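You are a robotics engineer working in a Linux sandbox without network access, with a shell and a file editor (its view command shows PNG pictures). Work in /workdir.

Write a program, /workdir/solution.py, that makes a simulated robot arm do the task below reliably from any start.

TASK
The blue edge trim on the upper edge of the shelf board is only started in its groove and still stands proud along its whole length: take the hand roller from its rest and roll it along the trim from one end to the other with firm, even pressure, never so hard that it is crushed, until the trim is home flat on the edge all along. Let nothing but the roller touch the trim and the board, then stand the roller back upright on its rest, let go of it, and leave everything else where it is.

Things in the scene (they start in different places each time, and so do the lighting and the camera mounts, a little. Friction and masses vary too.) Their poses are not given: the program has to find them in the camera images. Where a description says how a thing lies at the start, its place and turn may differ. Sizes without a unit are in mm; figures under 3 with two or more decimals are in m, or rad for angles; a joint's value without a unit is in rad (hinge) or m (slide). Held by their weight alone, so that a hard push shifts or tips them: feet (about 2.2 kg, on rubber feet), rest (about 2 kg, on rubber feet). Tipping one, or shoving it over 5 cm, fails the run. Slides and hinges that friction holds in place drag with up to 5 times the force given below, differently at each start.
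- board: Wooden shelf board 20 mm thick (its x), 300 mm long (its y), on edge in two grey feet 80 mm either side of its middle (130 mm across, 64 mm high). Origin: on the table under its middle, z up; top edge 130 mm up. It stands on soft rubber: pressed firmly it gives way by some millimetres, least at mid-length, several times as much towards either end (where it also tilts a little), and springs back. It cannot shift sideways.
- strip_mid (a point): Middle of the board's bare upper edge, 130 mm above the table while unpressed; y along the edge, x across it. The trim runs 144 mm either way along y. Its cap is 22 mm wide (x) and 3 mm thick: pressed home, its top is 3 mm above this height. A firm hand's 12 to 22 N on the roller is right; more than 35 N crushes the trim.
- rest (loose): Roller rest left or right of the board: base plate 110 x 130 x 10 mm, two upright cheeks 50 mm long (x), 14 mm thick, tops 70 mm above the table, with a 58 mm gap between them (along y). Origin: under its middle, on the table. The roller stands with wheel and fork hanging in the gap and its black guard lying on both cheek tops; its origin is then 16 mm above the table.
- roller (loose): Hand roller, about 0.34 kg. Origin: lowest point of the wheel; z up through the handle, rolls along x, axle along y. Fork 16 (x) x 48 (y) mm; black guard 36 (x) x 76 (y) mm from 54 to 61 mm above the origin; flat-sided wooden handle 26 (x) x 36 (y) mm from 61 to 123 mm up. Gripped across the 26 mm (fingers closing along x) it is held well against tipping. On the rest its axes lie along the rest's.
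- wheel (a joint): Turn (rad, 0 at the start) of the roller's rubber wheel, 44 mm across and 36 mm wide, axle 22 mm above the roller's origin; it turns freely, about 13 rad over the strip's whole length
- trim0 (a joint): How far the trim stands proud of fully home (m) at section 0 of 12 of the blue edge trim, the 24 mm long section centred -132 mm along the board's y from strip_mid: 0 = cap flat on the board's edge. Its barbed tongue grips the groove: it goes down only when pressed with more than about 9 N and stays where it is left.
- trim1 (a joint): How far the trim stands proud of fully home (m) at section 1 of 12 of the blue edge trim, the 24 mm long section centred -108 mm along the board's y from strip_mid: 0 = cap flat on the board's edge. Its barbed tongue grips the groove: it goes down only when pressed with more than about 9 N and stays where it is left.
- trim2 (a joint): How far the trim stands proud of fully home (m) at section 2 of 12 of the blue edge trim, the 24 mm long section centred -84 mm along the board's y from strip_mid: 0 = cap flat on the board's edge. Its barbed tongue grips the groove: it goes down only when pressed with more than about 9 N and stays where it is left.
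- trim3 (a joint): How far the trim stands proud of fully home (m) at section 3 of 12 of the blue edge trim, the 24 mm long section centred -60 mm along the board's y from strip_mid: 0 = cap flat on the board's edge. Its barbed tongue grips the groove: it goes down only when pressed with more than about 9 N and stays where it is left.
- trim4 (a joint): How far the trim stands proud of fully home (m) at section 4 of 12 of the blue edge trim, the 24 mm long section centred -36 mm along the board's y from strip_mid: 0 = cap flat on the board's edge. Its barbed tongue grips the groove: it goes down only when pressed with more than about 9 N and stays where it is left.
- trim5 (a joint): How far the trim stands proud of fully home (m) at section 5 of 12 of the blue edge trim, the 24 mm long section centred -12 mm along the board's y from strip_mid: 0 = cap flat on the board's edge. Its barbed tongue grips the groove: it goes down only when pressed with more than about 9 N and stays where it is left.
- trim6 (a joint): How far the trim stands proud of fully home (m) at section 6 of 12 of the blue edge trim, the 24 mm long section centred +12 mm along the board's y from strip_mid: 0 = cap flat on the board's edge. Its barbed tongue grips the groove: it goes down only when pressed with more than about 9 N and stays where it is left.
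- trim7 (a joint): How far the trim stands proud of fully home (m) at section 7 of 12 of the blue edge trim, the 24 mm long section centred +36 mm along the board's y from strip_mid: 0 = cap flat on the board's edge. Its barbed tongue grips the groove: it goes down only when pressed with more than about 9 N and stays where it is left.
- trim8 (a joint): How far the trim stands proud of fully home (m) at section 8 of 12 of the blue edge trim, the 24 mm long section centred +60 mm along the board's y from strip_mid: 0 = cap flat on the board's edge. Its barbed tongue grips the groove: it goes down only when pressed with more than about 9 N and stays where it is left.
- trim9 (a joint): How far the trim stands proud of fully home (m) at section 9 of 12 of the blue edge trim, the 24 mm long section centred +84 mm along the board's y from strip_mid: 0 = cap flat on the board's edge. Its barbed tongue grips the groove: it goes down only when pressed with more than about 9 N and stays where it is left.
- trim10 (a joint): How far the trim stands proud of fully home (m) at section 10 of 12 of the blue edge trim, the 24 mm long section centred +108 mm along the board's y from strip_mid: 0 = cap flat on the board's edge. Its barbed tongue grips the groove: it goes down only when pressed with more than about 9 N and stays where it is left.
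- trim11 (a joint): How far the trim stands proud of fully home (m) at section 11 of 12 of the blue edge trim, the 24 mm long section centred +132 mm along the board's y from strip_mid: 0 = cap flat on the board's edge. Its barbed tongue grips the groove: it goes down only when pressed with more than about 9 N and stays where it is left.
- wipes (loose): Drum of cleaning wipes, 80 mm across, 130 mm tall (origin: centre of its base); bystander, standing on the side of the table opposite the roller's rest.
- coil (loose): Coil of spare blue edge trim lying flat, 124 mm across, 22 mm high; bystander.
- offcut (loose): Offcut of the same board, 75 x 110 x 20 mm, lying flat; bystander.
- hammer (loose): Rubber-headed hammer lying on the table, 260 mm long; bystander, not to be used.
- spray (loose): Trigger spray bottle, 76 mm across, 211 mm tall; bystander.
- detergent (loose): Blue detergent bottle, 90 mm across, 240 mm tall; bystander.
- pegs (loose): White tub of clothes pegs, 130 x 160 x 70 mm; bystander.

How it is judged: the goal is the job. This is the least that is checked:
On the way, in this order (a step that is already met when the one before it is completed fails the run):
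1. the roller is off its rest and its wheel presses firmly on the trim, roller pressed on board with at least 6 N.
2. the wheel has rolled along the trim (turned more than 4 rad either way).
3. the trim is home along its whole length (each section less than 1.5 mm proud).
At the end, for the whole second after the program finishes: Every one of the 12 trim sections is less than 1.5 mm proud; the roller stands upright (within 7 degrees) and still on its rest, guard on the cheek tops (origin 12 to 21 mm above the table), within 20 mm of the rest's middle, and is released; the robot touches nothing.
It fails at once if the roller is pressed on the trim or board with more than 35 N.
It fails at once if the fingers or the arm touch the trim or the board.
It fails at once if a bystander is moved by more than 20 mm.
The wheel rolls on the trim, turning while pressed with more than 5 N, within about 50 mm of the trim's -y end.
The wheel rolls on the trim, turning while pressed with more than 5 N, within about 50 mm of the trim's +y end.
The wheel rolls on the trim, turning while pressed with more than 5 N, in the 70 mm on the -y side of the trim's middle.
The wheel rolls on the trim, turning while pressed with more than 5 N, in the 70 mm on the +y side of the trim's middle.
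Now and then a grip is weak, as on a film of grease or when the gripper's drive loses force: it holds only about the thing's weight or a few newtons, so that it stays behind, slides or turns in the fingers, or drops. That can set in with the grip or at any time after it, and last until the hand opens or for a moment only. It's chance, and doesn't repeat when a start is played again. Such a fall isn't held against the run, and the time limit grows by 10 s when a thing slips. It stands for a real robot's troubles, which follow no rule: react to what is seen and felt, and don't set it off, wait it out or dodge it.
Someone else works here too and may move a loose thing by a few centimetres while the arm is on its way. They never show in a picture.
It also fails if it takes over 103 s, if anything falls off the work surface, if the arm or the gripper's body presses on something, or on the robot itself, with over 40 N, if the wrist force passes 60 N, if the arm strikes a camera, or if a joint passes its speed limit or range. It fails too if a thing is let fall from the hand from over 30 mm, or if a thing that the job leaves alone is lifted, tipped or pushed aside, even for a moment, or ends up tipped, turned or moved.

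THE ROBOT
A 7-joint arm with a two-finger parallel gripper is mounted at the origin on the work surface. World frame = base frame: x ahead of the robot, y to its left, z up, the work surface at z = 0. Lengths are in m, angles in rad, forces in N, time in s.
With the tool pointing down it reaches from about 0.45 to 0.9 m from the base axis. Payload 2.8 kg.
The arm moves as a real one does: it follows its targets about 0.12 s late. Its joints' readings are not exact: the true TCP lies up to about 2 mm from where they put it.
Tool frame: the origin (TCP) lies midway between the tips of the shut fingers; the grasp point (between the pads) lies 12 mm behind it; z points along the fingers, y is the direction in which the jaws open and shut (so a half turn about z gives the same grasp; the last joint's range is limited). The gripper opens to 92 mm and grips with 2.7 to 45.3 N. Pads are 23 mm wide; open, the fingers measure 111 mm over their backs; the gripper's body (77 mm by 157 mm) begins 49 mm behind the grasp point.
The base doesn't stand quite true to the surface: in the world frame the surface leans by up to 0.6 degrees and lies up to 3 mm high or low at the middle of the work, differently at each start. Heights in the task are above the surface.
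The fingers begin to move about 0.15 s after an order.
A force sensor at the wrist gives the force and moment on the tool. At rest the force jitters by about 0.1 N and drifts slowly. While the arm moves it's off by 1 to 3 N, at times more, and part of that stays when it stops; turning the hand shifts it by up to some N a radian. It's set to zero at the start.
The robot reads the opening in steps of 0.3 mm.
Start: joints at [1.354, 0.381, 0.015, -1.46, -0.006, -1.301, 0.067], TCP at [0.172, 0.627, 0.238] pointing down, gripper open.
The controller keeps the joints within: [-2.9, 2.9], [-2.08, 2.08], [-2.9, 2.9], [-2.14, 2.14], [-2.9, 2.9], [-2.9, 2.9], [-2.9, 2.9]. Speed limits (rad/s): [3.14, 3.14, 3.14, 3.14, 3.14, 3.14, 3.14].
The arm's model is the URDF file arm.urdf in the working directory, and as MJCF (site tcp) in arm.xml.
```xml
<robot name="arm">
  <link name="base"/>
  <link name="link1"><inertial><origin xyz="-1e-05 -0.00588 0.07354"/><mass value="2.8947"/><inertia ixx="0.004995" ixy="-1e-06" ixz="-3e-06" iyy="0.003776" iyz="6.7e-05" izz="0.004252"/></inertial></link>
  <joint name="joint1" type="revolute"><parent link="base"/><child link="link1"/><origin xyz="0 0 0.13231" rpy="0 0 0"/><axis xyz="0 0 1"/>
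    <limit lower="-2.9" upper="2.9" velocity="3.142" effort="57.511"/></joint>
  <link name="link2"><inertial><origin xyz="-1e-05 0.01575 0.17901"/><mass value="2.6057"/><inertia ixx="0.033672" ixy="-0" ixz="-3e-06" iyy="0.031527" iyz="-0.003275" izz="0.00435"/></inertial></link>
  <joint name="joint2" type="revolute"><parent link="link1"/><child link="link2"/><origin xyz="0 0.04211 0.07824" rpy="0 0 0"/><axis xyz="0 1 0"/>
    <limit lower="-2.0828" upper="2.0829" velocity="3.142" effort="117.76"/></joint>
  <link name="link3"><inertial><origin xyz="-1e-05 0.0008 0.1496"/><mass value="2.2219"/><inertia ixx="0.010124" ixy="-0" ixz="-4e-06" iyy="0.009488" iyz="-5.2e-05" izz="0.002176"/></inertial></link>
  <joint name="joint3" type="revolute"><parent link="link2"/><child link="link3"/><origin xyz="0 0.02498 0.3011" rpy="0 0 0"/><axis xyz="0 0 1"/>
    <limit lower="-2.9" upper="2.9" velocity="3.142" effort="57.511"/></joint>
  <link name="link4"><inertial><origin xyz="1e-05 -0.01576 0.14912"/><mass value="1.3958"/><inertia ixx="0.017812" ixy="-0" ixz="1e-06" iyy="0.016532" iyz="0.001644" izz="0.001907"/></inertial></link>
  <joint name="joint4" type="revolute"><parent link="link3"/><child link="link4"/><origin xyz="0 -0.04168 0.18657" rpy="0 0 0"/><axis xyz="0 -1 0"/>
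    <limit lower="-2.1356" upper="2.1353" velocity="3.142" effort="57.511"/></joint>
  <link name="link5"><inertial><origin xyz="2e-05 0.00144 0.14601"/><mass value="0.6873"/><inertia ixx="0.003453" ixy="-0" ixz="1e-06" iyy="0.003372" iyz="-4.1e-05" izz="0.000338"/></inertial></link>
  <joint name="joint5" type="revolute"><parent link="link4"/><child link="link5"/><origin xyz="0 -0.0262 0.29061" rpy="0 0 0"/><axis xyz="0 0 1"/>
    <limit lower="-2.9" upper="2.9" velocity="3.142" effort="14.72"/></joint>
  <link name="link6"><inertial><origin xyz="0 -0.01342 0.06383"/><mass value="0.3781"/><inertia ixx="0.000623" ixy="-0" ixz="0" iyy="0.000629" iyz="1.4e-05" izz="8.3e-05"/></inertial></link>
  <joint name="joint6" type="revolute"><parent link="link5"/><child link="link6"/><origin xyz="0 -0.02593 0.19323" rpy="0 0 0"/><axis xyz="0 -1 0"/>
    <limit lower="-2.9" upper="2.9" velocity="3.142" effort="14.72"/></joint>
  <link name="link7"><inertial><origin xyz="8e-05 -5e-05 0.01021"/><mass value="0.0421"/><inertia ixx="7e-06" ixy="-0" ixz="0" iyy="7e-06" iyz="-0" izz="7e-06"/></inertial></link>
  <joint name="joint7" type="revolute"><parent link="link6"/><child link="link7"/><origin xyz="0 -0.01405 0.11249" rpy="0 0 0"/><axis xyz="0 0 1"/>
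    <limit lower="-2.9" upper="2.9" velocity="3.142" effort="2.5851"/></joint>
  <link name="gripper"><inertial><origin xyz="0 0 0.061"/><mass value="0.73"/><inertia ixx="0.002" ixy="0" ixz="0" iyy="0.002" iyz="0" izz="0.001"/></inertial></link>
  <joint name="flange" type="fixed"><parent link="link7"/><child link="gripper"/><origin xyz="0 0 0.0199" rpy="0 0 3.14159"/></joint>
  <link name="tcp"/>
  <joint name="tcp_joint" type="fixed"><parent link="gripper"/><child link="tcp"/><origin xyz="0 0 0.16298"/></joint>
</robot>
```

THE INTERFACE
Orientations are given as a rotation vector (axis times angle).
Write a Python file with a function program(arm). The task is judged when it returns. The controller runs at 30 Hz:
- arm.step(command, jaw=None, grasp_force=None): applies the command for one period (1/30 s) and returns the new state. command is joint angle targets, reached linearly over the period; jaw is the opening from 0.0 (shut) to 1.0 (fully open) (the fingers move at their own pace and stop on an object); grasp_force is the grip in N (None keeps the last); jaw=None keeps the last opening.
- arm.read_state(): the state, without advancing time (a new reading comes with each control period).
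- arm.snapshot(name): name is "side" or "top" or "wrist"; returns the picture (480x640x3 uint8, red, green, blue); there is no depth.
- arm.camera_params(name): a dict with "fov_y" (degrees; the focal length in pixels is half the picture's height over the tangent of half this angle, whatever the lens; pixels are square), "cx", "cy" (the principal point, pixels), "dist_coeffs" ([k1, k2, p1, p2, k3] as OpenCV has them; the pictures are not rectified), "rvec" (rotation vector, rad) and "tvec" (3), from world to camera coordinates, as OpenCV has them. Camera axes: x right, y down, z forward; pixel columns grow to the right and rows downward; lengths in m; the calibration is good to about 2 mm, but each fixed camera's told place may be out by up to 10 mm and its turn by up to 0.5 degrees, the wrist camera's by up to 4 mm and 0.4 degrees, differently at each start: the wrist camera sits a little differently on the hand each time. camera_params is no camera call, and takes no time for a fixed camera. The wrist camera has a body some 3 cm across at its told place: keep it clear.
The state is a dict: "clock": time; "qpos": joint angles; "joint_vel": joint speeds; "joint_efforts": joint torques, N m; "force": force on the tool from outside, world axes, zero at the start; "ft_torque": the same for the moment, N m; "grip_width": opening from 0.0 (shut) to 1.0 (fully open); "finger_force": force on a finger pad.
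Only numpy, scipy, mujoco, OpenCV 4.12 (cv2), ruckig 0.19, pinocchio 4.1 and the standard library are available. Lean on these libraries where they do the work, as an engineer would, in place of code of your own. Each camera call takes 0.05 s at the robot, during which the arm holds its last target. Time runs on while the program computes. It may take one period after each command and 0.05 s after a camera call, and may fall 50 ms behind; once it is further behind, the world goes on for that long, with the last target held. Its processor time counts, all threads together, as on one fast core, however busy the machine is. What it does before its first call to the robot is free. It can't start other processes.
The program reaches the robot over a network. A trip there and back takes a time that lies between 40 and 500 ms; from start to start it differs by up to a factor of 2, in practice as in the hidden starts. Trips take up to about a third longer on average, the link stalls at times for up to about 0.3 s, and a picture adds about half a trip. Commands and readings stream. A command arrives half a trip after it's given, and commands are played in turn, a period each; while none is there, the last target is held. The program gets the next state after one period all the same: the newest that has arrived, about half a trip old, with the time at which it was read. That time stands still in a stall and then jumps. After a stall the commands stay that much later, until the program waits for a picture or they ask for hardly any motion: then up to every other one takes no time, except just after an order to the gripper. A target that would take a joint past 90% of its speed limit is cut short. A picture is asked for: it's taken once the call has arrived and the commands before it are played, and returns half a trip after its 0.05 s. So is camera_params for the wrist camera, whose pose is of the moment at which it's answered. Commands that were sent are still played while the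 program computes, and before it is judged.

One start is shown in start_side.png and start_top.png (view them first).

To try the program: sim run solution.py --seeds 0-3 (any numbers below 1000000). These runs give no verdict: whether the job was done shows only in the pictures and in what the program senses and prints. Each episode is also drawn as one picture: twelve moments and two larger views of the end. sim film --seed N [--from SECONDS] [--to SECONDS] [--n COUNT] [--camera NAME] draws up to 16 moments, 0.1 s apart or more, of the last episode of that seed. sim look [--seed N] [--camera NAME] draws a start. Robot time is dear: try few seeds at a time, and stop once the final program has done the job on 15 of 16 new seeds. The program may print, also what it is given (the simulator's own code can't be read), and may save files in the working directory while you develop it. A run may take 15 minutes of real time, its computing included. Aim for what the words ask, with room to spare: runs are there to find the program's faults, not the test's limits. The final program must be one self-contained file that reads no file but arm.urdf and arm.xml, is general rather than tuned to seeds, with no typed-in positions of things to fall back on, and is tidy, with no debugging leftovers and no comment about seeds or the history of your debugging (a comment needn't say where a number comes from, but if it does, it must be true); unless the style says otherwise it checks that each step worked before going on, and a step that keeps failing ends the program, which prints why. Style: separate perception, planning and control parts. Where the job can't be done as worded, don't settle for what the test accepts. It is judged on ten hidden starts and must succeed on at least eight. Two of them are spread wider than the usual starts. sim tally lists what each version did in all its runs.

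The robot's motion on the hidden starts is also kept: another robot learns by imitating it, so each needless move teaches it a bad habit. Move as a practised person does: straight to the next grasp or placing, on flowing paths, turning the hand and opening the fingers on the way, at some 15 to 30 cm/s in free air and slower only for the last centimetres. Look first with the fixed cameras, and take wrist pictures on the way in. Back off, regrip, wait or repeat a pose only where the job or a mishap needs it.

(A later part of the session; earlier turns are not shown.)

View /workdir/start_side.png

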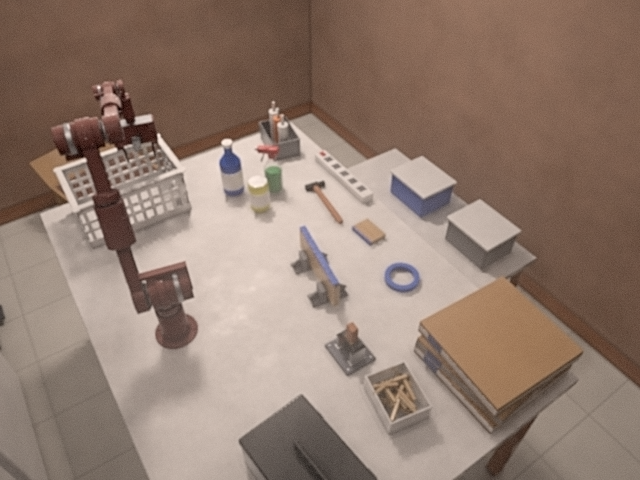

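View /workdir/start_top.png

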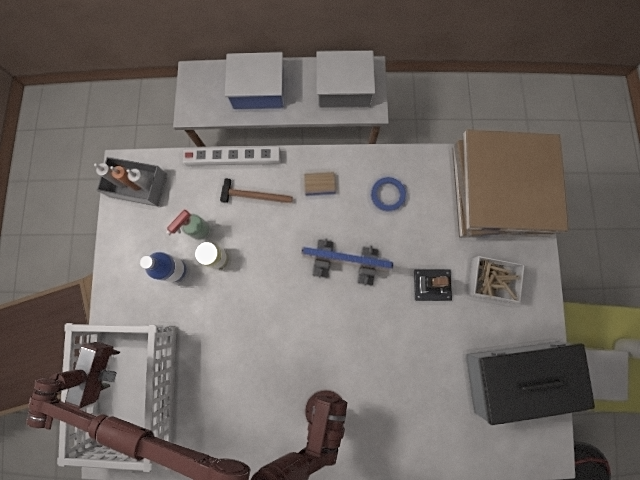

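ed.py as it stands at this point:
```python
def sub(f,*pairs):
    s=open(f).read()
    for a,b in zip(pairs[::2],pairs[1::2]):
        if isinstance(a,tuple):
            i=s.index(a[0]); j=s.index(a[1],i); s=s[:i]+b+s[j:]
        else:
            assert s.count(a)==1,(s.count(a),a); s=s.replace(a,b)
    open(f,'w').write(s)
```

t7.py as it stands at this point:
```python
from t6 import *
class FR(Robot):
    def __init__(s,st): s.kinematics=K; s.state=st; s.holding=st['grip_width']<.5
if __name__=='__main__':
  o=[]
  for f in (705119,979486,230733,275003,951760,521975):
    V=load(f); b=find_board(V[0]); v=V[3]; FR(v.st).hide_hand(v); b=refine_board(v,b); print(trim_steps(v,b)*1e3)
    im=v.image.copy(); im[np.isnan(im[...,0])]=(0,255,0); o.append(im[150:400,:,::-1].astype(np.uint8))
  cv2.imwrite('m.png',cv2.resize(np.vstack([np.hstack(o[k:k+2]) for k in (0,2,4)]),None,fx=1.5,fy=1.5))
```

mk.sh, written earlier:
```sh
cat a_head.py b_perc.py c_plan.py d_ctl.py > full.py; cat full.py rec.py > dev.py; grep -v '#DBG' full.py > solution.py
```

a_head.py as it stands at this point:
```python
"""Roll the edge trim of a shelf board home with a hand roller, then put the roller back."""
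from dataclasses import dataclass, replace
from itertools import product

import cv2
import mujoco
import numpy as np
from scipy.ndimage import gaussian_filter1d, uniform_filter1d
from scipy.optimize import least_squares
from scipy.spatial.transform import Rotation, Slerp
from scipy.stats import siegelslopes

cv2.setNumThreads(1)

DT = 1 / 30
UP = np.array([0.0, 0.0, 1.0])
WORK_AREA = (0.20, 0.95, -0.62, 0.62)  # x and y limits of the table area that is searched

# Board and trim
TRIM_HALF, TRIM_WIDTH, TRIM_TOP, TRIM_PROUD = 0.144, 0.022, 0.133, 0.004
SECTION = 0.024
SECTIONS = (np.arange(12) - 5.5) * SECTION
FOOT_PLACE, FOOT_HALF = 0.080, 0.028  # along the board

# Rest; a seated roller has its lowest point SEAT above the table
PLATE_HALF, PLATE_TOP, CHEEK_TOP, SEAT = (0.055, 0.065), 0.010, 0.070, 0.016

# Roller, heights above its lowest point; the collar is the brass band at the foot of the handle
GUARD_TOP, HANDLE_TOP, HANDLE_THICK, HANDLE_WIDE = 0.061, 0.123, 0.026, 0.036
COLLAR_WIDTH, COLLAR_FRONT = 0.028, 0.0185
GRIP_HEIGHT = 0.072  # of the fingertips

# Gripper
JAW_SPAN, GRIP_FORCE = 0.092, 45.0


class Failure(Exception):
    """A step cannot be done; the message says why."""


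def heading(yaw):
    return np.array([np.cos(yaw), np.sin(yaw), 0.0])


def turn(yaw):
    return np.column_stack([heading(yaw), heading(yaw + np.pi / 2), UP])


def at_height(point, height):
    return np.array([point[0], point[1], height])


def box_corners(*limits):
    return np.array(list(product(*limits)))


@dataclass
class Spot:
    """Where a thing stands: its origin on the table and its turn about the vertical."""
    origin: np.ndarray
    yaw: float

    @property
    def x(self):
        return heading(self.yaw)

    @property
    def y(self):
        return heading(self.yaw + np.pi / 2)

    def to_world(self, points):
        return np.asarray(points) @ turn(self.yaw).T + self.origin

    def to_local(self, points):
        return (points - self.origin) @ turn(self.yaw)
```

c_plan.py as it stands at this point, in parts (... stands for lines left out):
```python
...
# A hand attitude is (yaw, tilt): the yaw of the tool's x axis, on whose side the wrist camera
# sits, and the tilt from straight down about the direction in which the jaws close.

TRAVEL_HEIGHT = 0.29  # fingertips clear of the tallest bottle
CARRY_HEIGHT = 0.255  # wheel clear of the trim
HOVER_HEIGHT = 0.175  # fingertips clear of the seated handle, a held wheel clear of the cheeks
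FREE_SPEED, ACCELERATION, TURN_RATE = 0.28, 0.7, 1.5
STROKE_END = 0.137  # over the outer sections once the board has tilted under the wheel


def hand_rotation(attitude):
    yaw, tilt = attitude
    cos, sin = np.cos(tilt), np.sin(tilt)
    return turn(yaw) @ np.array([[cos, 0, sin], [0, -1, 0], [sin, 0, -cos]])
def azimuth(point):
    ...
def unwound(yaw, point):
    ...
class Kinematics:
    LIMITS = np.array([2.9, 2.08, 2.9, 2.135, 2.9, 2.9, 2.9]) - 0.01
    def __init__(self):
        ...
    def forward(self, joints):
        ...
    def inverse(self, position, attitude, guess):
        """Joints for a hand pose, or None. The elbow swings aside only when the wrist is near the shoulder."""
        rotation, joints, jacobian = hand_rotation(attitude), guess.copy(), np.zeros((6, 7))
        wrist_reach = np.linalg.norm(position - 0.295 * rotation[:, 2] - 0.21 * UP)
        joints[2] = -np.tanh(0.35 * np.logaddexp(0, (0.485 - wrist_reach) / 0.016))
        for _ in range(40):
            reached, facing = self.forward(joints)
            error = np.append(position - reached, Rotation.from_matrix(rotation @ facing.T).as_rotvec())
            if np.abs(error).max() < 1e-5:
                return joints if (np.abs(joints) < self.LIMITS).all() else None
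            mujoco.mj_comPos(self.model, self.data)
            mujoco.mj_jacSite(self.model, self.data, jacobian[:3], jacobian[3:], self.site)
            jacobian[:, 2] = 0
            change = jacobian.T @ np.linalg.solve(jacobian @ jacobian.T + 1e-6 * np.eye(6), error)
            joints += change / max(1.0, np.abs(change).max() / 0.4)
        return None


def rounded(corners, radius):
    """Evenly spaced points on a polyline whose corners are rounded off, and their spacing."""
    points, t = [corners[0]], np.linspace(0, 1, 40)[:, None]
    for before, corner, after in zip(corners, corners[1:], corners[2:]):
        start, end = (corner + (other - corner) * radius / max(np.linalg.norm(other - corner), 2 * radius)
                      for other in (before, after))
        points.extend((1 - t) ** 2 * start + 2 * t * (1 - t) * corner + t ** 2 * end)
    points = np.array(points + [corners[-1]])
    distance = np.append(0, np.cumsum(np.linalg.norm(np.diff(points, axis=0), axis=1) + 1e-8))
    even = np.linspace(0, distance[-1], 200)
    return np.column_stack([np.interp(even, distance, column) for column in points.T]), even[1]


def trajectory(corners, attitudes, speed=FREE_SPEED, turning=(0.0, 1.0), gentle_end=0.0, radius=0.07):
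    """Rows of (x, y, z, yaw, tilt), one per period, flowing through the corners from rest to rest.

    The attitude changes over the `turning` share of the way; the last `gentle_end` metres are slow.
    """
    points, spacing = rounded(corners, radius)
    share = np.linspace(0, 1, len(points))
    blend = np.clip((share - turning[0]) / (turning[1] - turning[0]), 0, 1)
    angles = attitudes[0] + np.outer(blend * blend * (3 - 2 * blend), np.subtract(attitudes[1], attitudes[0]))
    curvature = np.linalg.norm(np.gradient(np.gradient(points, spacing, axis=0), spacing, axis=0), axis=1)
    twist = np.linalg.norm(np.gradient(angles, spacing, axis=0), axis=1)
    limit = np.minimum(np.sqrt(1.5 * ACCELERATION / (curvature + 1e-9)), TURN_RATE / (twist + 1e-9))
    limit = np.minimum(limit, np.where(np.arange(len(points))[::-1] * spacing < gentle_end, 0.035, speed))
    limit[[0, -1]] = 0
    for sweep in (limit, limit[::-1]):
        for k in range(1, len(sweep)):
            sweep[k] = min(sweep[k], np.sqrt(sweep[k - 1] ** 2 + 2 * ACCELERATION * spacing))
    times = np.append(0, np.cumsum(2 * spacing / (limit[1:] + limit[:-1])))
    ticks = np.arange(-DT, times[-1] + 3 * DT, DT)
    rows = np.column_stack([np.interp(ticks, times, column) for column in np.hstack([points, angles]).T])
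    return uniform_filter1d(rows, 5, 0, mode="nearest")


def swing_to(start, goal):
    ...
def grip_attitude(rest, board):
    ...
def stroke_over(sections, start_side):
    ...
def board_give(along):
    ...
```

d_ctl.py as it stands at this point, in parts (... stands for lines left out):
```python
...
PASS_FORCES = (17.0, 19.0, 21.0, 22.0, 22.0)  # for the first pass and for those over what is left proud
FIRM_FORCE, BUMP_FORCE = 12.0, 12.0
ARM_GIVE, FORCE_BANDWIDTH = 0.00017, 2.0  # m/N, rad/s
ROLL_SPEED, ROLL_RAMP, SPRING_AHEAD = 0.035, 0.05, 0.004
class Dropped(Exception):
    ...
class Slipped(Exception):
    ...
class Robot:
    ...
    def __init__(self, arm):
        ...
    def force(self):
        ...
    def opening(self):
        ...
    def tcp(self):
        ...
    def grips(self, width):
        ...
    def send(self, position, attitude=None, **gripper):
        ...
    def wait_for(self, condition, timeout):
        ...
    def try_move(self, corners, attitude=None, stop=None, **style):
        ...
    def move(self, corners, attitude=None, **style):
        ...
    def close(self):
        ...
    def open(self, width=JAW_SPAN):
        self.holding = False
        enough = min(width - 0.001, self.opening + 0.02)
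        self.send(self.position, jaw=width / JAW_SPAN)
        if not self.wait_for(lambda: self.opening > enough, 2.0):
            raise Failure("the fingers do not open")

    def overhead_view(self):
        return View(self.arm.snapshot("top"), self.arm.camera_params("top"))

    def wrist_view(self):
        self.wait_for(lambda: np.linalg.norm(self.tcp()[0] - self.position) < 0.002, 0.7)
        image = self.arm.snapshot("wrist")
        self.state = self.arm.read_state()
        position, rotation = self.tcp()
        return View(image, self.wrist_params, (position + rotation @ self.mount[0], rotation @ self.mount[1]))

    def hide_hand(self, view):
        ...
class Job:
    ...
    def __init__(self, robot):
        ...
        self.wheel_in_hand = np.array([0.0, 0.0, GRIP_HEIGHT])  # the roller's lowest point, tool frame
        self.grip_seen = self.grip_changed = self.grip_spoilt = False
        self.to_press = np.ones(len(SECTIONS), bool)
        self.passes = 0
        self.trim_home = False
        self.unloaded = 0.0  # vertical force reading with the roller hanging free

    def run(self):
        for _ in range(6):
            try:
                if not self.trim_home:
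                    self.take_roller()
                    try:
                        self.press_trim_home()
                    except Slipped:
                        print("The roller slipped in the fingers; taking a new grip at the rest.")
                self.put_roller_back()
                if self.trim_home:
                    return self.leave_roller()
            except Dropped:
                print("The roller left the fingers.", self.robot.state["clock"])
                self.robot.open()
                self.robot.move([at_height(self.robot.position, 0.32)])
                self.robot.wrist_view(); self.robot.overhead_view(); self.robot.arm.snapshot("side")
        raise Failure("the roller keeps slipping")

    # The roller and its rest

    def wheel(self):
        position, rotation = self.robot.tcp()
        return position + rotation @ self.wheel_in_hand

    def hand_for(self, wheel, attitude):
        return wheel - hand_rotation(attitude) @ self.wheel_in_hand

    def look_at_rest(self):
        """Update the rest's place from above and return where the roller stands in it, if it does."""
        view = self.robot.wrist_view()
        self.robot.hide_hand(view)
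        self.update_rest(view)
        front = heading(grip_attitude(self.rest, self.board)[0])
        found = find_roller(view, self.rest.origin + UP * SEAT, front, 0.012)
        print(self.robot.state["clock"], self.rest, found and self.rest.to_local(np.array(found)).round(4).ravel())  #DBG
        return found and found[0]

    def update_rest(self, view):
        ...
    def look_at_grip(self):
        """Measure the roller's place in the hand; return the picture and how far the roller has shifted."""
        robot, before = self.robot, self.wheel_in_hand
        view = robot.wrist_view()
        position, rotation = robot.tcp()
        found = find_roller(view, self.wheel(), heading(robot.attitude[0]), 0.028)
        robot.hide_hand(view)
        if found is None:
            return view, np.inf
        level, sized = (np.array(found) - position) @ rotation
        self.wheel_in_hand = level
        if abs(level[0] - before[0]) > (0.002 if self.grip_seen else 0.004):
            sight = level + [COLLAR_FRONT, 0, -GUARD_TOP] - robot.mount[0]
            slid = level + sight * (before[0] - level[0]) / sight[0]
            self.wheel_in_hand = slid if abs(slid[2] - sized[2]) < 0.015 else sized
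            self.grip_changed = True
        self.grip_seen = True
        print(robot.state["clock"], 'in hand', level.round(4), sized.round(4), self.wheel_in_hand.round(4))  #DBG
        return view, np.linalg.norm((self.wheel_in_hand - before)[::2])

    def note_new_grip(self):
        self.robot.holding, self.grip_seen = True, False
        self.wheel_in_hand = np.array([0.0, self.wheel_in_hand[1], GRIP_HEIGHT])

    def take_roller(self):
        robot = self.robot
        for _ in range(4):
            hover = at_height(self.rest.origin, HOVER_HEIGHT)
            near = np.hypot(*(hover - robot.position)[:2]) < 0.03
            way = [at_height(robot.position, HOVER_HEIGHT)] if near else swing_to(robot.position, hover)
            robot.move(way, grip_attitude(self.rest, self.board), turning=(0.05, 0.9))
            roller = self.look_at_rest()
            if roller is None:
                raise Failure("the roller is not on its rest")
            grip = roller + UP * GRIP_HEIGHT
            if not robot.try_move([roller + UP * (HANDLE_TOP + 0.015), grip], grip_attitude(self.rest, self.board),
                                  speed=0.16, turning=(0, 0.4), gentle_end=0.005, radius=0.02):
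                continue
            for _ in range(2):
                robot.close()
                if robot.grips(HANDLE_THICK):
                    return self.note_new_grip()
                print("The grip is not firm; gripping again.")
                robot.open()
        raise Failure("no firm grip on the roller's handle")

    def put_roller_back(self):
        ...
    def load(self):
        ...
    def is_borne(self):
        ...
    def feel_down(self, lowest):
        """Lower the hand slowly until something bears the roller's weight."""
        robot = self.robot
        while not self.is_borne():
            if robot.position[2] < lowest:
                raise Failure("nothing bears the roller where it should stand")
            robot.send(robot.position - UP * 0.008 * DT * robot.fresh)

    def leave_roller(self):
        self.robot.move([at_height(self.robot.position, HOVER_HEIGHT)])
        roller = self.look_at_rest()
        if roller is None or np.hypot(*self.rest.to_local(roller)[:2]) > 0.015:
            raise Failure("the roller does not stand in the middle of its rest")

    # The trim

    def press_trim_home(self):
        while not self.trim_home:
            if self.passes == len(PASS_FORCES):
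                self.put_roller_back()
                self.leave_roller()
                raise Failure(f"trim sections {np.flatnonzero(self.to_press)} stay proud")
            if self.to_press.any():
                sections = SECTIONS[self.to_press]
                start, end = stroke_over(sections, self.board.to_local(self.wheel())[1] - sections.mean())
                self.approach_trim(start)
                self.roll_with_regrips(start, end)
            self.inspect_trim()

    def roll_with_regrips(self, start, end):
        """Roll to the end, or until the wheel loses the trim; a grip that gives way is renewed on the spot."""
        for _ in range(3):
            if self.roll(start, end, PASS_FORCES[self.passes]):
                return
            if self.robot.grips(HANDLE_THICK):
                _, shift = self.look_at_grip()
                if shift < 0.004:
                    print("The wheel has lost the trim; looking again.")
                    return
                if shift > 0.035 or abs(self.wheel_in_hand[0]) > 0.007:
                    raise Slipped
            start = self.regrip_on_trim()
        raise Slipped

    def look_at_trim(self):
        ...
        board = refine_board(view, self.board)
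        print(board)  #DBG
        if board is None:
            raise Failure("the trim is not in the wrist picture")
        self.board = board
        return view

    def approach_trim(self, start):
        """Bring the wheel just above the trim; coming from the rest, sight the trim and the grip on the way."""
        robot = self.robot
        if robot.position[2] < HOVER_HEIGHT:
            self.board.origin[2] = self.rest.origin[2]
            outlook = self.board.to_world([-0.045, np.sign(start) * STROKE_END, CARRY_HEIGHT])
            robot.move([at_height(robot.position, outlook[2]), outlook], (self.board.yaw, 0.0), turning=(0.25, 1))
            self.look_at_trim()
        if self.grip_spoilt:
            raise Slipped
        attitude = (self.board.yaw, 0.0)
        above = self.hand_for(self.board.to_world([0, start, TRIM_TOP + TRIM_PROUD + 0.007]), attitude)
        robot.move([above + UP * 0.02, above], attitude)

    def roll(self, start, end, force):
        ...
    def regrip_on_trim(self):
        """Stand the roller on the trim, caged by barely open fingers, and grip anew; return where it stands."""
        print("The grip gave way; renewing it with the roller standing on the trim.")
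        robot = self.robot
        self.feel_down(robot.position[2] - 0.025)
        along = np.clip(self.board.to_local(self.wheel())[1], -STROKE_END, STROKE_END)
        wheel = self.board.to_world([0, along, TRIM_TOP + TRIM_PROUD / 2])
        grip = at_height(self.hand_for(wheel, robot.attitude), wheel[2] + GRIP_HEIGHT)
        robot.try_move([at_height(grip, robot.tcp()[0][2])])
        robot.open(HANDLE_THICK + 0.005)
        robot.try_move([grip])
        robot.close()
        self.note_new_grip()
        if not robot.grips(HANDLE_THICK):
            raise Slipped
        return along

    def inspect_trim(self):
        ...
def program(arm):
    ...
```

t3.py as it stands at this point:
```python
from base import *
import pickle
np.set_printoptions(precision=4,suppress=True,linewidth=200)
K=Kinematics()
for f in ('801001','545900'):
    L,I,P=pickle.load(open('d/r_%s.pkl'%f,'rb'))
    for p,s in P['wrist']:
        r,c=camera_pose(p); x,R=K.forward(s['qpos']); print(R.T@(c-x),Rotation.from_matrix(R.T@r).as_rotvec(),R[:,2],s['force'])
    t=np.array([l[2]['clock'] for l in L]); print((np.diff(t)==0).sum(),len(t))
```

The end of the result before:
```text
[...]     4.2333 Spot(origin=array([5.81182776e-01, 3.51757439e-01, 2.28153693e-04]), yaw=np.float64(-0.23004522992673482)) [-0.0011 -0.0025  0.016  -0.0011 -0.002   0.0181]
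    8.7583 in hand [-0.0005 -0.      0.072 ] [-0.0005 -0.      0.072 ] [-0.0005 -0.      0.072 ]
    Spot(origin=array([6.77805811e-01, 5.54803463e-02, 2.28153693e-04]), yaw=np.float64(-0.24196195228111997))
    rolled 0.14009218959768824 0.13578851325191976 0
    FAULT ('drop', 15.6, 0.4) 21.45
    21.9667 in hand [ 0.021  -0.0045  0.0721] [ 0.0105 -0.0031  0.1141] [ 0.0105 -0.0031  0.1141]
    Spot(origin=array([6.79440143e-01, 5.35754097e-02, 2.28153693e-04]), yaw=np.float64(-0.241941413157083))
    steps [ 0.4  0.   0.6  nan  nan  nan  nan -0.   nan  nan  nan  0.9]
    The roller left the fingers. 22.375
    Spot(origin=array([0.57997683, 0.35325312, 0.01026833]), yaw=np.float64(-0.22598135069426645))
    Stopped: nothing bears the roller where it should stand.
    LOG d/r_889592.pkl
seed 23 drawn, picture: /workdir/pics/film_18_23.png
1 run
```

```bash
cd /workdir; python3 show.py 266038; cp m.png m0.png; python3 show.py 889592; python3 -c "
import cv2,numpy as np
a=cv2.imread('m0.png');b=cv2.imread('m.png')
cv2.imwrite('z.png',np.vstack([np.hstack([a[:480,640:],b[:480,1280:]]),b[480:960]]))"; python3 show.py 554163 8 16
```

View /workdir/z.png

View /workdir/p.png

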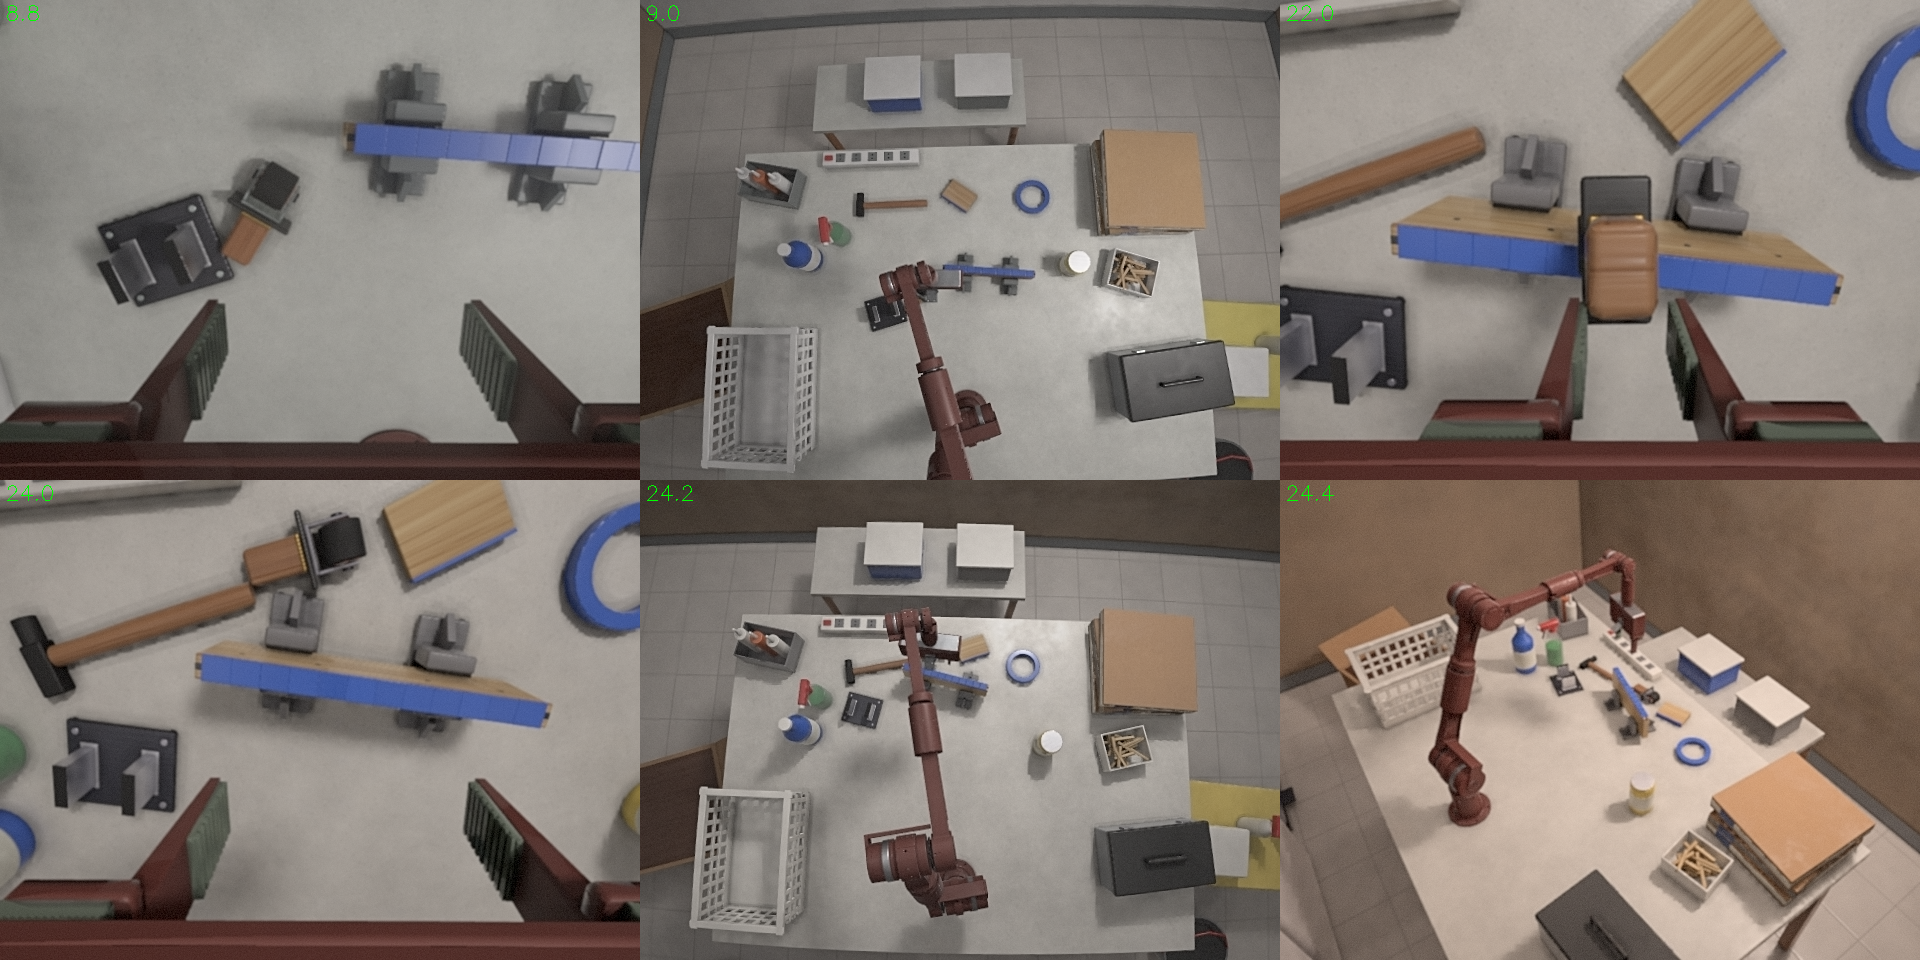

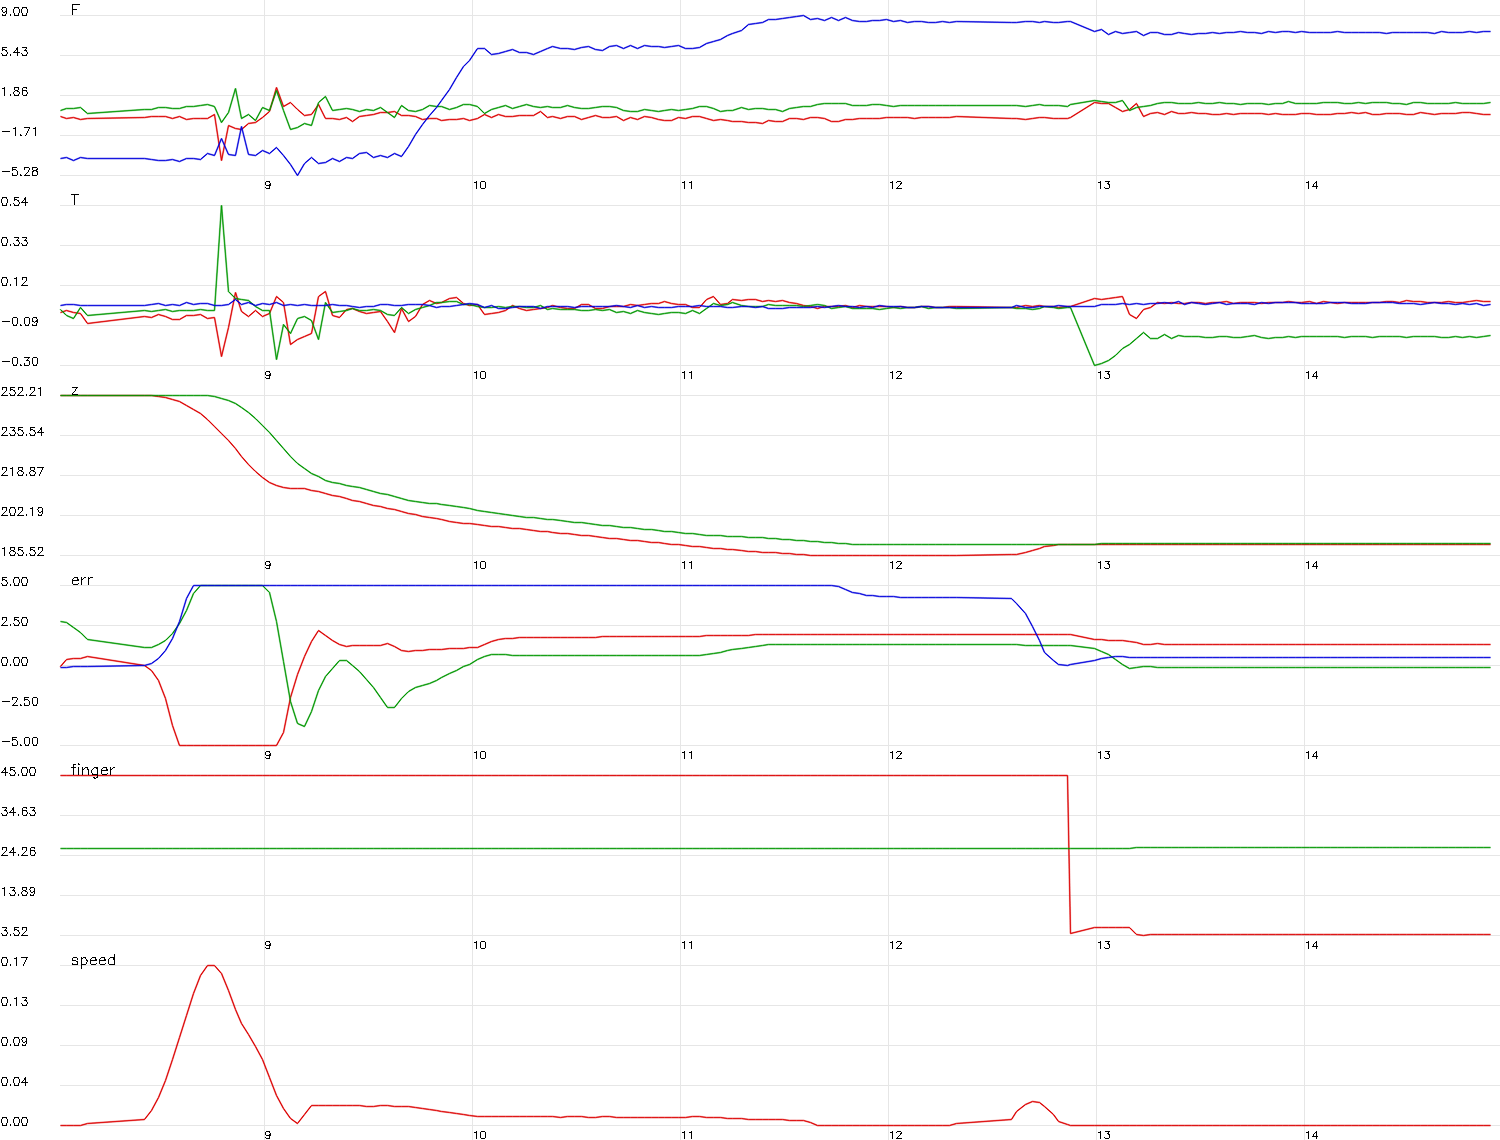

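```bash
cd /workdir; python3 - <<'E'
from ed import sub
sub('a_head.py',"GRIP_HEIGHT = 0.072  # of the fingertips\n","""GRIP_HEIGHT = 0.072  # of the fingertips
HANDLE_MIDDLE = (GUARD_TOP + HANDLE_TOP) / 2
LYING_HEIGHT, LYING_TILT = 0.016, np.radians(95)  # of the handle's middle and axis when the roller lies flat
""","JAW_SPAN, GRIP_FORCE = 0.092, 45.0","JAW_SPAN, PAD_SETBACK, GRIP_FORCE = 0.092, 0.012, 45.0","import Rotation, Slerp","import Rotation")
open('b_perc.py','a').write('''def find_fallen_roller(view, scene):
    """A roller lying flat: the spot under its handle's middle, with x towards the wheel.

    Wood that the overhead picture `scene` showed before the fall counts against a match.
    """
    def points(xs, ys):
        return level_grid(np.array(xs), np.array(ys), 0.0).reshape(-1, 3)

    def wood(colours):
        return np.nanmedian(blueness(colours)) - blueness(colours) > 0.11

    length, width = np.linspace(-0.026, 0.026, 5), np.linspace(-0.015, 0.015, 3)
    handle, wheel = points(length, width), points([0.055, 0.07, 0.085], width)
    around = np.vstack([points(length, [-0.022, 0.022]), points([-0.035, 0.035], width)])
    guard = points([0.035], [-0.034, -0.026, 0.026, 0.034])

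    centre, yaw = view.position, 0.0
    for reach, pitch, turns in ((0.36, 0.004, np.arange(0, 360, 6)), (0.01, 0.001, np.arange(-8, 9))):
        margin = int(0.095 / pitch)
        area = np.repeat(centre[:2], 2) + np.array([-1, 1, -1, 1]) * (reach + margin * pitch)
        grid = area_grid(area, LYING_HEIGHT + 0.008, pitch)
        colours = view.colours(grid)
        wooden = wood(colours)
        black = (brightness(colours) < np.nanmedian(brightness(colours)) - 0.5) & ~wooden
        cues = ((handle, wooden, 0.4), (around, ~wooden, 0.3), (wheel, black, 0.2), (guard, black, 0.1),
                (handle, wood(scene.colours(grid)), -0.3))
        grid = grid[margin:-margin, margin:-margin]
        rows, cols = grid.shape[:2]
        yaws = yaw + np.radians(turns)
        scores = np.zeros((len(yaws), rows, cols), np.float32)
        for part, mask, weight in cues:
            cue = cv2.GaussianBlur(np.float32(mask), None, 0.002 / pitch) * weight / len(part)
            for score, angle in zip(scores, yaws):
                for i, j, _ in np.rint(part @ turn(angle).T / pitch).astype(int) + margin:
                    score += cue[i:i + rows, j:j + cols]
        k, i, j = np.unravel_index(scores.argmax(), scores.shape)
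        centre, yaw = grid[i, j], yaws[k]
    print('fallen', scores.max(), centre, yaw)  #DBG
    return Spot(at_height(centre, 0.0), yaw) if scores.max() > 0.75 else None


def clutter_share(scene, points):
    """Share of these points that may lie within something: the overhead picture shows no bare table there."""
    table = np.nanmedian(scene.colours(area_grid(WORK_AREA, 0.0, 0.03)), axis=(0, 1))
    tint = np.log((scene.colours(points[None])[0] + 10) / (table + 10))
    return np.mean((np.ptp(tint, axis=1) > 0.2) | (tint.mean(1) > 0.25))


''')
open('c_plan.py','a').write('''def hand_points(position, attitude):
    """Points over the fingers (opened for a lying roller), the gripper's body, the wrist and the camera."""
    inner = RESCUE_OPENING / 2
    boxes = [((-0.039, 0.039), (-0.079, 0.079), (-0.16, -0.061)), ((-0.04, 0.04), (-0.04, 0.04), (-0.3, -0.16)),
             ((0.04, 0.098), (-0.03, 0.01), (-0.163, -0.123))]
    for side in (-1, 1):
        boxes.append(((-0.008, 0.008), (side * inner, side * (inner + 0.007)), (-0.02, 0.0)))
        boxes.append(((-0.012, 0.012), (side * inner, side * (inner + 0.012)), (-0.06, -0.02)))
    points = np.vstack([box_corners(*(np.linspace(*limits, 6) for limits in box)) for box in boxes])
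    return position + points @ hand_rotation(attitude).T


def clearance(points, board, rest):
    """Least distance from the points to the board (with a margin), its feet and the rest."""
    boxes = [(board, 0.0, (0.018, 0.157, 0.145)), (board, FOOT_PLACE, (0.065, FOOT_HALF, 0.02)),
             (board, FOOT_PLACE, (0.05, FOOT_HALF, 0.064)),
             (rest, 0.0, (*PLATE_HALF, PLATE_TOP)), (rest, 0.036, (0.025, 0.007, CHEEK_TOP))]
    gaps = (np.abs(np.abs(spot.to_local(points)) - [0, place, 0]) - size for spot, place, size in boxes)
    return min(np.linalg.norm(np.maximum(gap, 0), axis=1).min() for gap in gaps)


@dataclass
class Rescue:
    """A slanted grip on a lying roller, and the slant the other way that stands it in its rest."""
    grip: np.ndarray
    grip_attitude: tuple
    seat_attitude: tuple
    wheel_in_hand: np.ndarray


def plan_rescue(fallen, board, rest, scene, kinematics, start):
    """The roomiest rescue that the arm can reach from `start` (position, attitude, joints), or None."""
    axis = -hand_rotation((fallen.yaw, LYING_TILT))[:, 2]
    wheel = at_height(fallen.origin, rest.origin[2] + LYING_HEIGHT) - axis * HANDLE_MIDDLE
    options = []
    for slant, side, facing, place, raised in product(np.radians([45, 35, 25, 15]), (1, -1), (0, np.pi),
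                                                      (0.095, 0.083, 0.107), (0.006, 0.012)):
        gripping = unwound(azimuth(side * fallen.x), fallen.origin), side * slant
        seating = unwound(rest.yaw + facing, rest.origin), side * (slant - LYING_TILT)
        rotation = hand_rotation(gripping)
        grip = wheel + axis * place + UP * raised + rotation[:, 2] * PAD_SETBACK
        rescue = Rescue(grip, gripping, seating, (wheel - grip) @ rotation)
        seat = rest.origin + UP * SEAT - hand_rotation(seating) @ rescue.wheel_in_hand
        points = np.vstack([hand_points(grip, gripping), hand_points(seat, seating)])
        room = clearance(points, board, rest)
        if room > 0.002:
            cost = 20 * clutter_share(scene, points[points[:, 2] < 0.25]) - 100 * min(room, 0.01)
            options.append((cost - slant + 50 * raised + 10 * abs(place - 0.095), rescue, seat))
    unreachable = set()
    for _, rescue, seat in sorted(options, key=lambda option: option[0]):
        gripping, seating = attitudes = rescue.grip_attitude, rescue.seat_attitude
        above = at_height(rescue.grip, RESCUE_HEIGHT), gripping
        poses = [start[:2], above, (rescue.grip, gripping), above, (at_height(seat, RESCUE_HEIGHT), seating),
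                 (seat, seating), (at_height(seat, TRAVEL_HEIGHT), seating),
                 (at_height(seat, TRAVEL_HEIGHT), grip_attitude(rest, board))]
        if attitudes not in unreachable and kinematics.can_follow(poses, start[2]):
            return rescue
        unreachable.add(attitudes)
    return None


''')
sub('c_plan.py',"STROKE_END =","RESCUE_HEIGHT, RESCUE_OPENING = 0.28, HANDLE_WIDE + 0.018\nSTROKE_END =",
"        return None\n\n\ndef rounded",'''        return None

    def can_follow(self, poses, joints):
        """Whether the arm gets through these poses with its wrist neither stretched out nor folded up."""
        rows = [np.append(*pose) for pose in poses]
        for row in np.vstack([np.linspace(a, b, 8)[1:] for a, b in zip(rows, rows[1:])]):
            joints = self.inverse(row[:3], row[3:], joints)
            if joints is None or not 0.4 < abs(joints[5]) < 2.55:
                return False
        return True


def rounded''',
"gentle_end=0.0, radius=0.07):","gentle_end=0.0, radius=0.07,\n               turn_rate=TURN_RATE):","TURN_RATE / (twist","turn_rate / (twist")
sub('b_perc.py',"area_grid(WORK_AREA, 0.0, 0.03)","area_grid(WORK_AREA, 0.0, 0.06)")
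sub('d_ctl.py',
"self.send(self.position, jaw=width / JAW_SPAN)","self.send(self.position, jaw=width / JAW_SPAN, grasp_force=GRIP_FORCE)",
("    def run(self)","    # The roller and its rest"),
'''    def run(self):
        for _ in range(6):
            try:
                roller = self.go_to_roller()
                if roller is None:
                    self.rescue_roller()
                elif self.trim_home and np.hypot(*self.rest.to_local(roller)[:2]) < 0.012:
                    return
                elif self.take_roller(roller):
                    self.use_roller()
            except Dropped:
                print("The roller has left the fingers.")
                self.robot.open()
                if not self.is_over_rest():
                    self.rescue_roller()
        raise Failure("the roller could not be held and put back in several tries")

    def use_roller(self):
        try:
            self.press_trim_home()
        except Slipped:
            print("The roller has slipped in the fingers; taking a new grip at the rest.")
        except Failure:
            self.put_roller_back()
            self.go_to_roller()
            raise
        self.put_roller_back()

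''',
("    def look_at_rest","        self.robot.hide_hand(view)"),
'''    def is_over_rest(self):
        return np.hypot(*self.rest.to_local(self.robot.position)[:2]) < 0.06

    def go_to_roller(self):
        """Bring the empty hand over the rest and return where the roller stands in it, or None."""
        robot, hover = self.robot, at_height(self.rest.origin, HOVER_HEIGHT)
        attitude = grip_attitude(self.rest, self.board)
        if not self.is_over_rest():
            robot.move(swing_to(robot.position, hover), attitude, turning=(0.05, 0.9))
        elif robot.position[2] < HOVER_HEIGHT:
            robot.move([at_height(robot.position, HOVER_HEIGHT)])
        else:
            robot.move([hover], attitude, turning=(0, 0.6))
        view = robot.wrist_view()
''',
"        self.robot.hide_hand(view)\n        self.update_rest","        robot.hide_hand(view)\n        self.update_rest",
("    def take_roller","    def load("),
'''    def take_roller(self, roller):
        """Grip the seated roller's handle; False if that does not work."""
        robot = self.robot
        way = [roller + UP * (HANDLE_TOP + 0.015), roller + UP * GRIP_HEIGHT]
        if not robot.try_move(way, grip_attitude(self.rest, self.board), speed=0.16, turning=(0, 0.4),
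                              gentle_end=0.005, radius=0.02):
            print("The fingers met something on the way to the handle.")
            return False
        for _ in range(2):
            robot.close()
            if robot.grips(HANDLE_THICK):
                self.note_new_grip(at_rest=True)
                return True
            print("The grip is not firm.")
            robot.open()
        return False

    def put_roller_back(self):
        """Carry the roller over the rest, sight both, and stand it between the cheeks."""
        robot = self.robot
        for _ in range(3):
            hover = at_height(self.rest.origin, HOVER_HEIGHT + max(0.0, self.wheel_in_hand[2] - GRIP_HEIGHT))
            way = [at_height(hover, CARRY_HEIGHT), hover]
            if self.is_over_rest():
                way = [at_height(robot.position, hover[2])]
            elif robot.position[2] < self.board.origin[2] + CARRY_HEIGHT - 0.02:
                way.insert(0, at_height(robot.position, CARRY_HEIGHT))
            if not robot.try_move(way, grip_attitude(self.rest, self.board), turning=(0.05, 0.9)):
                robot.move([robot.position + UP * 0.04])
                continue
            view, shift = self.look_at_grip()
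            self.unloaded = robot.force[2]
            self.update_rest(view)
            if self.seat_roller(grip_attitude(self.rest, self.board), shift < 0.002 and not self.grip_changed):
                robot.open()
                return
        raise Failure("the roller does not go down into its rest")

    def seat_roller(self, attitude, height_known, aside=0.0):
        """Lower the roller until it is borne; True if that is down between the cheeks."""
        robot = self.robot
        seat = self.hand_for(self.rest.to_world([0, aside, SEAT]), attitude)
        way = [seat + UP * (CHEEK_TOP - SEAT + 0.02), seat + UP * (0.0 if height_known else 0.006)]
        if robot.try_move(way, attitude, lambda: self.load() > 5.5, speed=0.14 if height_known else 0.04,
                          turning=(0, 0.4), gentle_end=0.008, radius=0.02):
            robot.wait_for(self.is_borne, 0.2 if height_known else 0.0)
            self.feel_down(seat[2] - 0.025)
        print('seat err', robot.tcp()[0][2] - seat[2], robot.force)  #DBG
        return robot.tcp()[0][2] < seat[2] + 0.02

''',
("    def leave_roller","    # The trim"),
'''    # A fallen roller

    def search_table(self):
        """Look down from where the hand is, then from either side of the board, for the fallen roller."""
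        robot = self.robot
        for outlook in (robot.position, self.board.to_world([-0.13, 0, 0]), self.board.to_world([0.05, 0, 0])):
            outlook = heading(azimuth(outlook)) * max(np.hypot(*outlook[:2]), 0.38) + UP * (TRAVEL_HEIGHT + 0.03)
            robot.move([outlook])
            view = robot.wrist_view()
            robot.hide_hand(view)
            self.board = refine_board(view, self.board) or self.board
            view.hide(self.board.to_world(box_corners((-0.013, 0.013), (-0.153, 0.153), (0, TRIM_TOP))))
            fallen = find_fallen_roller(view, self.scene)
            if fallen:
                return fallen
        raise Failure("the roller is neither on its rest nor lying flat nearby")

    def rescue_roller(self):
        """Pick the roller up from the table and stand it in its rest."""
        robot = self.robot
        for _ in range(2):
            fallen = self.search_table()
            rescue = plan_rescue(fallen, self.board, self.rest, self.scene, robot.kinematics,
                                 (robot.position, robot.attitude, robot.joints))
            print(robot.state['clock'], rescue)  #DBG
            if rescue is None:
                raise Failure("the fallen roller lies where the hand cannot take it safely")
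            try:
                if self.pick_up(rescue):
                    self.stand_up(rescue)
                    return
            except Dropped:
                print("The roller has left the fingers again.")
            robot.open(RESCUE_OPENING)
            robot.move([at_height(robot.position, TRAVEL_HEIGHT)], (robot.attitude[0], 0.0), turning=(0.6, 1))
        raise Failure("the fallen roller could not be picked up")

    def pick_up(self, rescue):
        robot = self.robot
        robot.send(robot.position, jaw=RESCUE_OPENING / JAW_SPAN)
        robot.move([at_height(rescue.grip, RESCUE_HEIGHT)], rescue.grip_attitude, turn_rate=1.0)
        if not robot.try_move([rescue.grip], gentle_end=0.03):
            return False
        robot.close()
        robot.holding, self.wheel_in_hand = robot.grips(HANDLE_WIDE), rescue.wheel_in_hand
        return robot.holding

    def stand_up(self, rescue):
        robot, attitude = self.robot, rescue.seat_attitude
        over = self.hand_for(self.rest.origin + UP * (CHEEK_TOP + 0.02), attitude)
        way = [at_height(robot.position, RESCUE_HEIGHT), at_height(over, RESCUE_HEIGHT), over]
        robot.move(way, attitude, turning=(0.3, 0.88), turn_rate=1.0)
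        for aside in (0.0, 0.005, -0.005):
            robot.settle()
            self.unloaded = robot.force[2]
            if self.seat_roller(attitude, False, aside):
                robot.open(RESCUE_OPENING + 0.01)
                clear = robot.position - 0.04 * hand_rotation(attitude)[:, 2]
                robot.move([clear, at_height(self.rest.origin, TRAVEL_HEIGHT)])
                return
            robot.move([over])
        raise Failure("the picked-up roller does not go down into its rest")

''',
"""                self.put_roller_back()
                self.leave_roller()
""","",
"""    def note_new_grip(self):
        self.robot.holding, self.grip_seen = True, False
""","""    def note_new_grip(self, at_rest):
        self.robot.holding, self.grip_seen, self.grip_changed = True, False, not at_rest
""",
"        self.note_new_grip()\n","        self.note_new_grip(at_rest=False)\n",
"""    def wrist_view(self):
        self.wait_for(lambda: np.linalg.norm(self.tcp()[0] - self.position) < 0.002, 0.7)
""","""    def settle(self):
        self.wait_for(lambda: np.linalg.norm(self.tcp()[0] - self.position) < 0.002, 0.5)

    def wrist_view(self):
        self.settle()
""",
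"""        robot.try_move([at_height(grip, robot.tcp()[0][2])])
""","""        while self.load() > 7.0 and robot.position[2] < grip[2]:
            robot.send(robot.position + UP * 0.01 * DT * robot.fresh)
""",
"""        self.feel_down(robot.position[2] - 0.025)
        along""","""        robot.try_move([at_height(robot.tcp()[0], robot.position[2])])
        self.feel_down(robot.position[2] - 0.025)
        along""",
("    def press_trim_home","    def roll_with"),
'''    def press_trim_home(self):
        """Roll what is still proud and inspect the result, until nothing is left."""
        sighted = False
        for _ in range(7):
            if self.trim_home or self.passes == len(PASS_FORCES):
                break
            if not sighted:
                self.sight_trim()
            if self.to_press.any():
                start, end = self.next_stroke()
                self.approach_trim(start)
                self.roll_with_regrips(start, end)
            sighted = not self.to_press.all()
            if sighted:
                self.inspect_trim()
        if not self.trim_home:
            raise Failure(f"the trim stays proud at {np.round(SECTIONS[self.to_press] * 1000)} mm from its middle")

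    def next_stroke(self):
        sections = SECTIONS[self.to_press] if self.to_press.any() else SECTIONS
        return stroke_over(sections, self.board.to_local(self.wheel())[1] - sections.mean())

''',
("    def approach_trim","        if self.grip_spoilt"),
'''    def sight_trim(self):
        """Lift the roller to just short of the stroke's start, where it does not hide the trim, and look."""
        robot = self.robot
        self.board.origin[2] = self.rest.origin[2]
        outlook = self.board.to_world([-0.045, self.next_stroke()[0], CARRY_HEIGHT])
        robot.move([at_height(robot.position, outlook[2]), outlook], (self.board.yaw, 0.0), turning=(0.25, 1))
        self.look_at_trim()

    def approach_trim(self, start):
        robot = self.robot
''')
E
sh mk.sh; cat > t9.py <<'E'
from t7 import *
for f,k in ((266038,2),(889592,4)):
    V=load(f); b=find_board(V[0]); r=refine_rest(V[1],find_rest(V[0])); v=V[k]; R=FR(v.st); R.hide_hand(v); b=refine_board(v,b) or b
    v.hide(b.to_world(box_corners((-0.013, 0.013), (-0.153, 0.153), (0, TRIM_TOP)))); t=time.time(); fa=find_fallen_roller(v,V[0]); print(time.time()-t)
    p,A=R.tcp(); st=(p,(azimuth(A[:,0]),0),v.st['qpos']); print(plan_rescue(fa,b,r,V[0],K,st),time.time()-t)
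    v.hide(fa.to_world(box_corners((-.04,.1),(-.04,.04),(0,.03)))); find_fallen_roller(v,V[0])
    for loc in ([-.1,.0],[-.05,.22],[.12,0]):
        print(loc,[int(plan_rescue(Spot(b.to_world([*loc,0]),y),b,r,V[0],K,st) is not None) for y in np.arange(0,6.28,.524)])
for f in (870151,705119,979486,241675,521975):
    L,I,P=pickle.load(open('d/r_%s.pkl'%f,'rb')); s0=I[2][2]; o=[]
    for c,j,s in L:
        p,A=K.forward(s['qpos']); F=(s['force']-s0['force'])@A; T=(s['ft_torque']-s0['ft_torque'])@A
        if abs(F[1])>6 and F[2]<-10: o.append(T[2]/F[1]*1e3)
    print(f,np.array(o)[::4].round(0))
E
python3 t9.py
```

```text
fallen 0.95936567 [0.36 0.18 0.02] 5.724679946541401
0.104766845703125
None 0.46137070655822754
fallen 0.5895225 [0.29 0.25 0.02] 0.6806784082777886
[-0.1, 0.0] [0, 0, 0, 0, 0, 0, 0, 0, 0, 0, 0, 0]
[-0.05, 0.22] [0, 0, 0, 1, 1, 0, 0, 1, 1, 1, 1, 0]
[0.12, 0] [1, 1, 1, 1, 1, 1, 1, 1, 1, 1, 0, 0]
fallen 0.9234721 [0.8  0.14 0.02] 4.904375198104066
0.08568167686462402
None 0.34797167778015137
fallen 0.619893 [0.5  0.31 0.02] 0.6283185307179586
[-0.1, 0.0] [1, 1, 0, 0, 0, 0, 0, 0, 0, 0, 1, 1]
[-0.05, 0.22] [1, 0, 0, 1, 1, 0, 0, 1, 1, 1, 1, 1]
[0.12, 0] [1, 1, 1, 1, 1, 1, 1, 1, 1, 1, 1, 1]
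870151 [-5. -6. -4. -6. 14. 14. 14. 16. 17.]
705119 [-4. -4. -4. -6. -5. -6. -4. -5. -6. -4. -6. -6. -4. -3. -3. -4. -4. -3. -6. -6. -5. -1. -0.]
979486 [-5. -3. -1. -3. -4. -3. -1. -2. -4. -3. -4. -4. -5. -4. -4. -5. -4. -5. -5. -5.]
241675 [-5. -4. -5. -5. -5. -3. -6. -3. -6. -4. -5. -4. -6. -4. -3. -4. -4. -4. -2. -0. -4.]
521975 [ 1. -1. -0. -1. -0. -3. -3. -3.  0. -1. -1. -4.]
```

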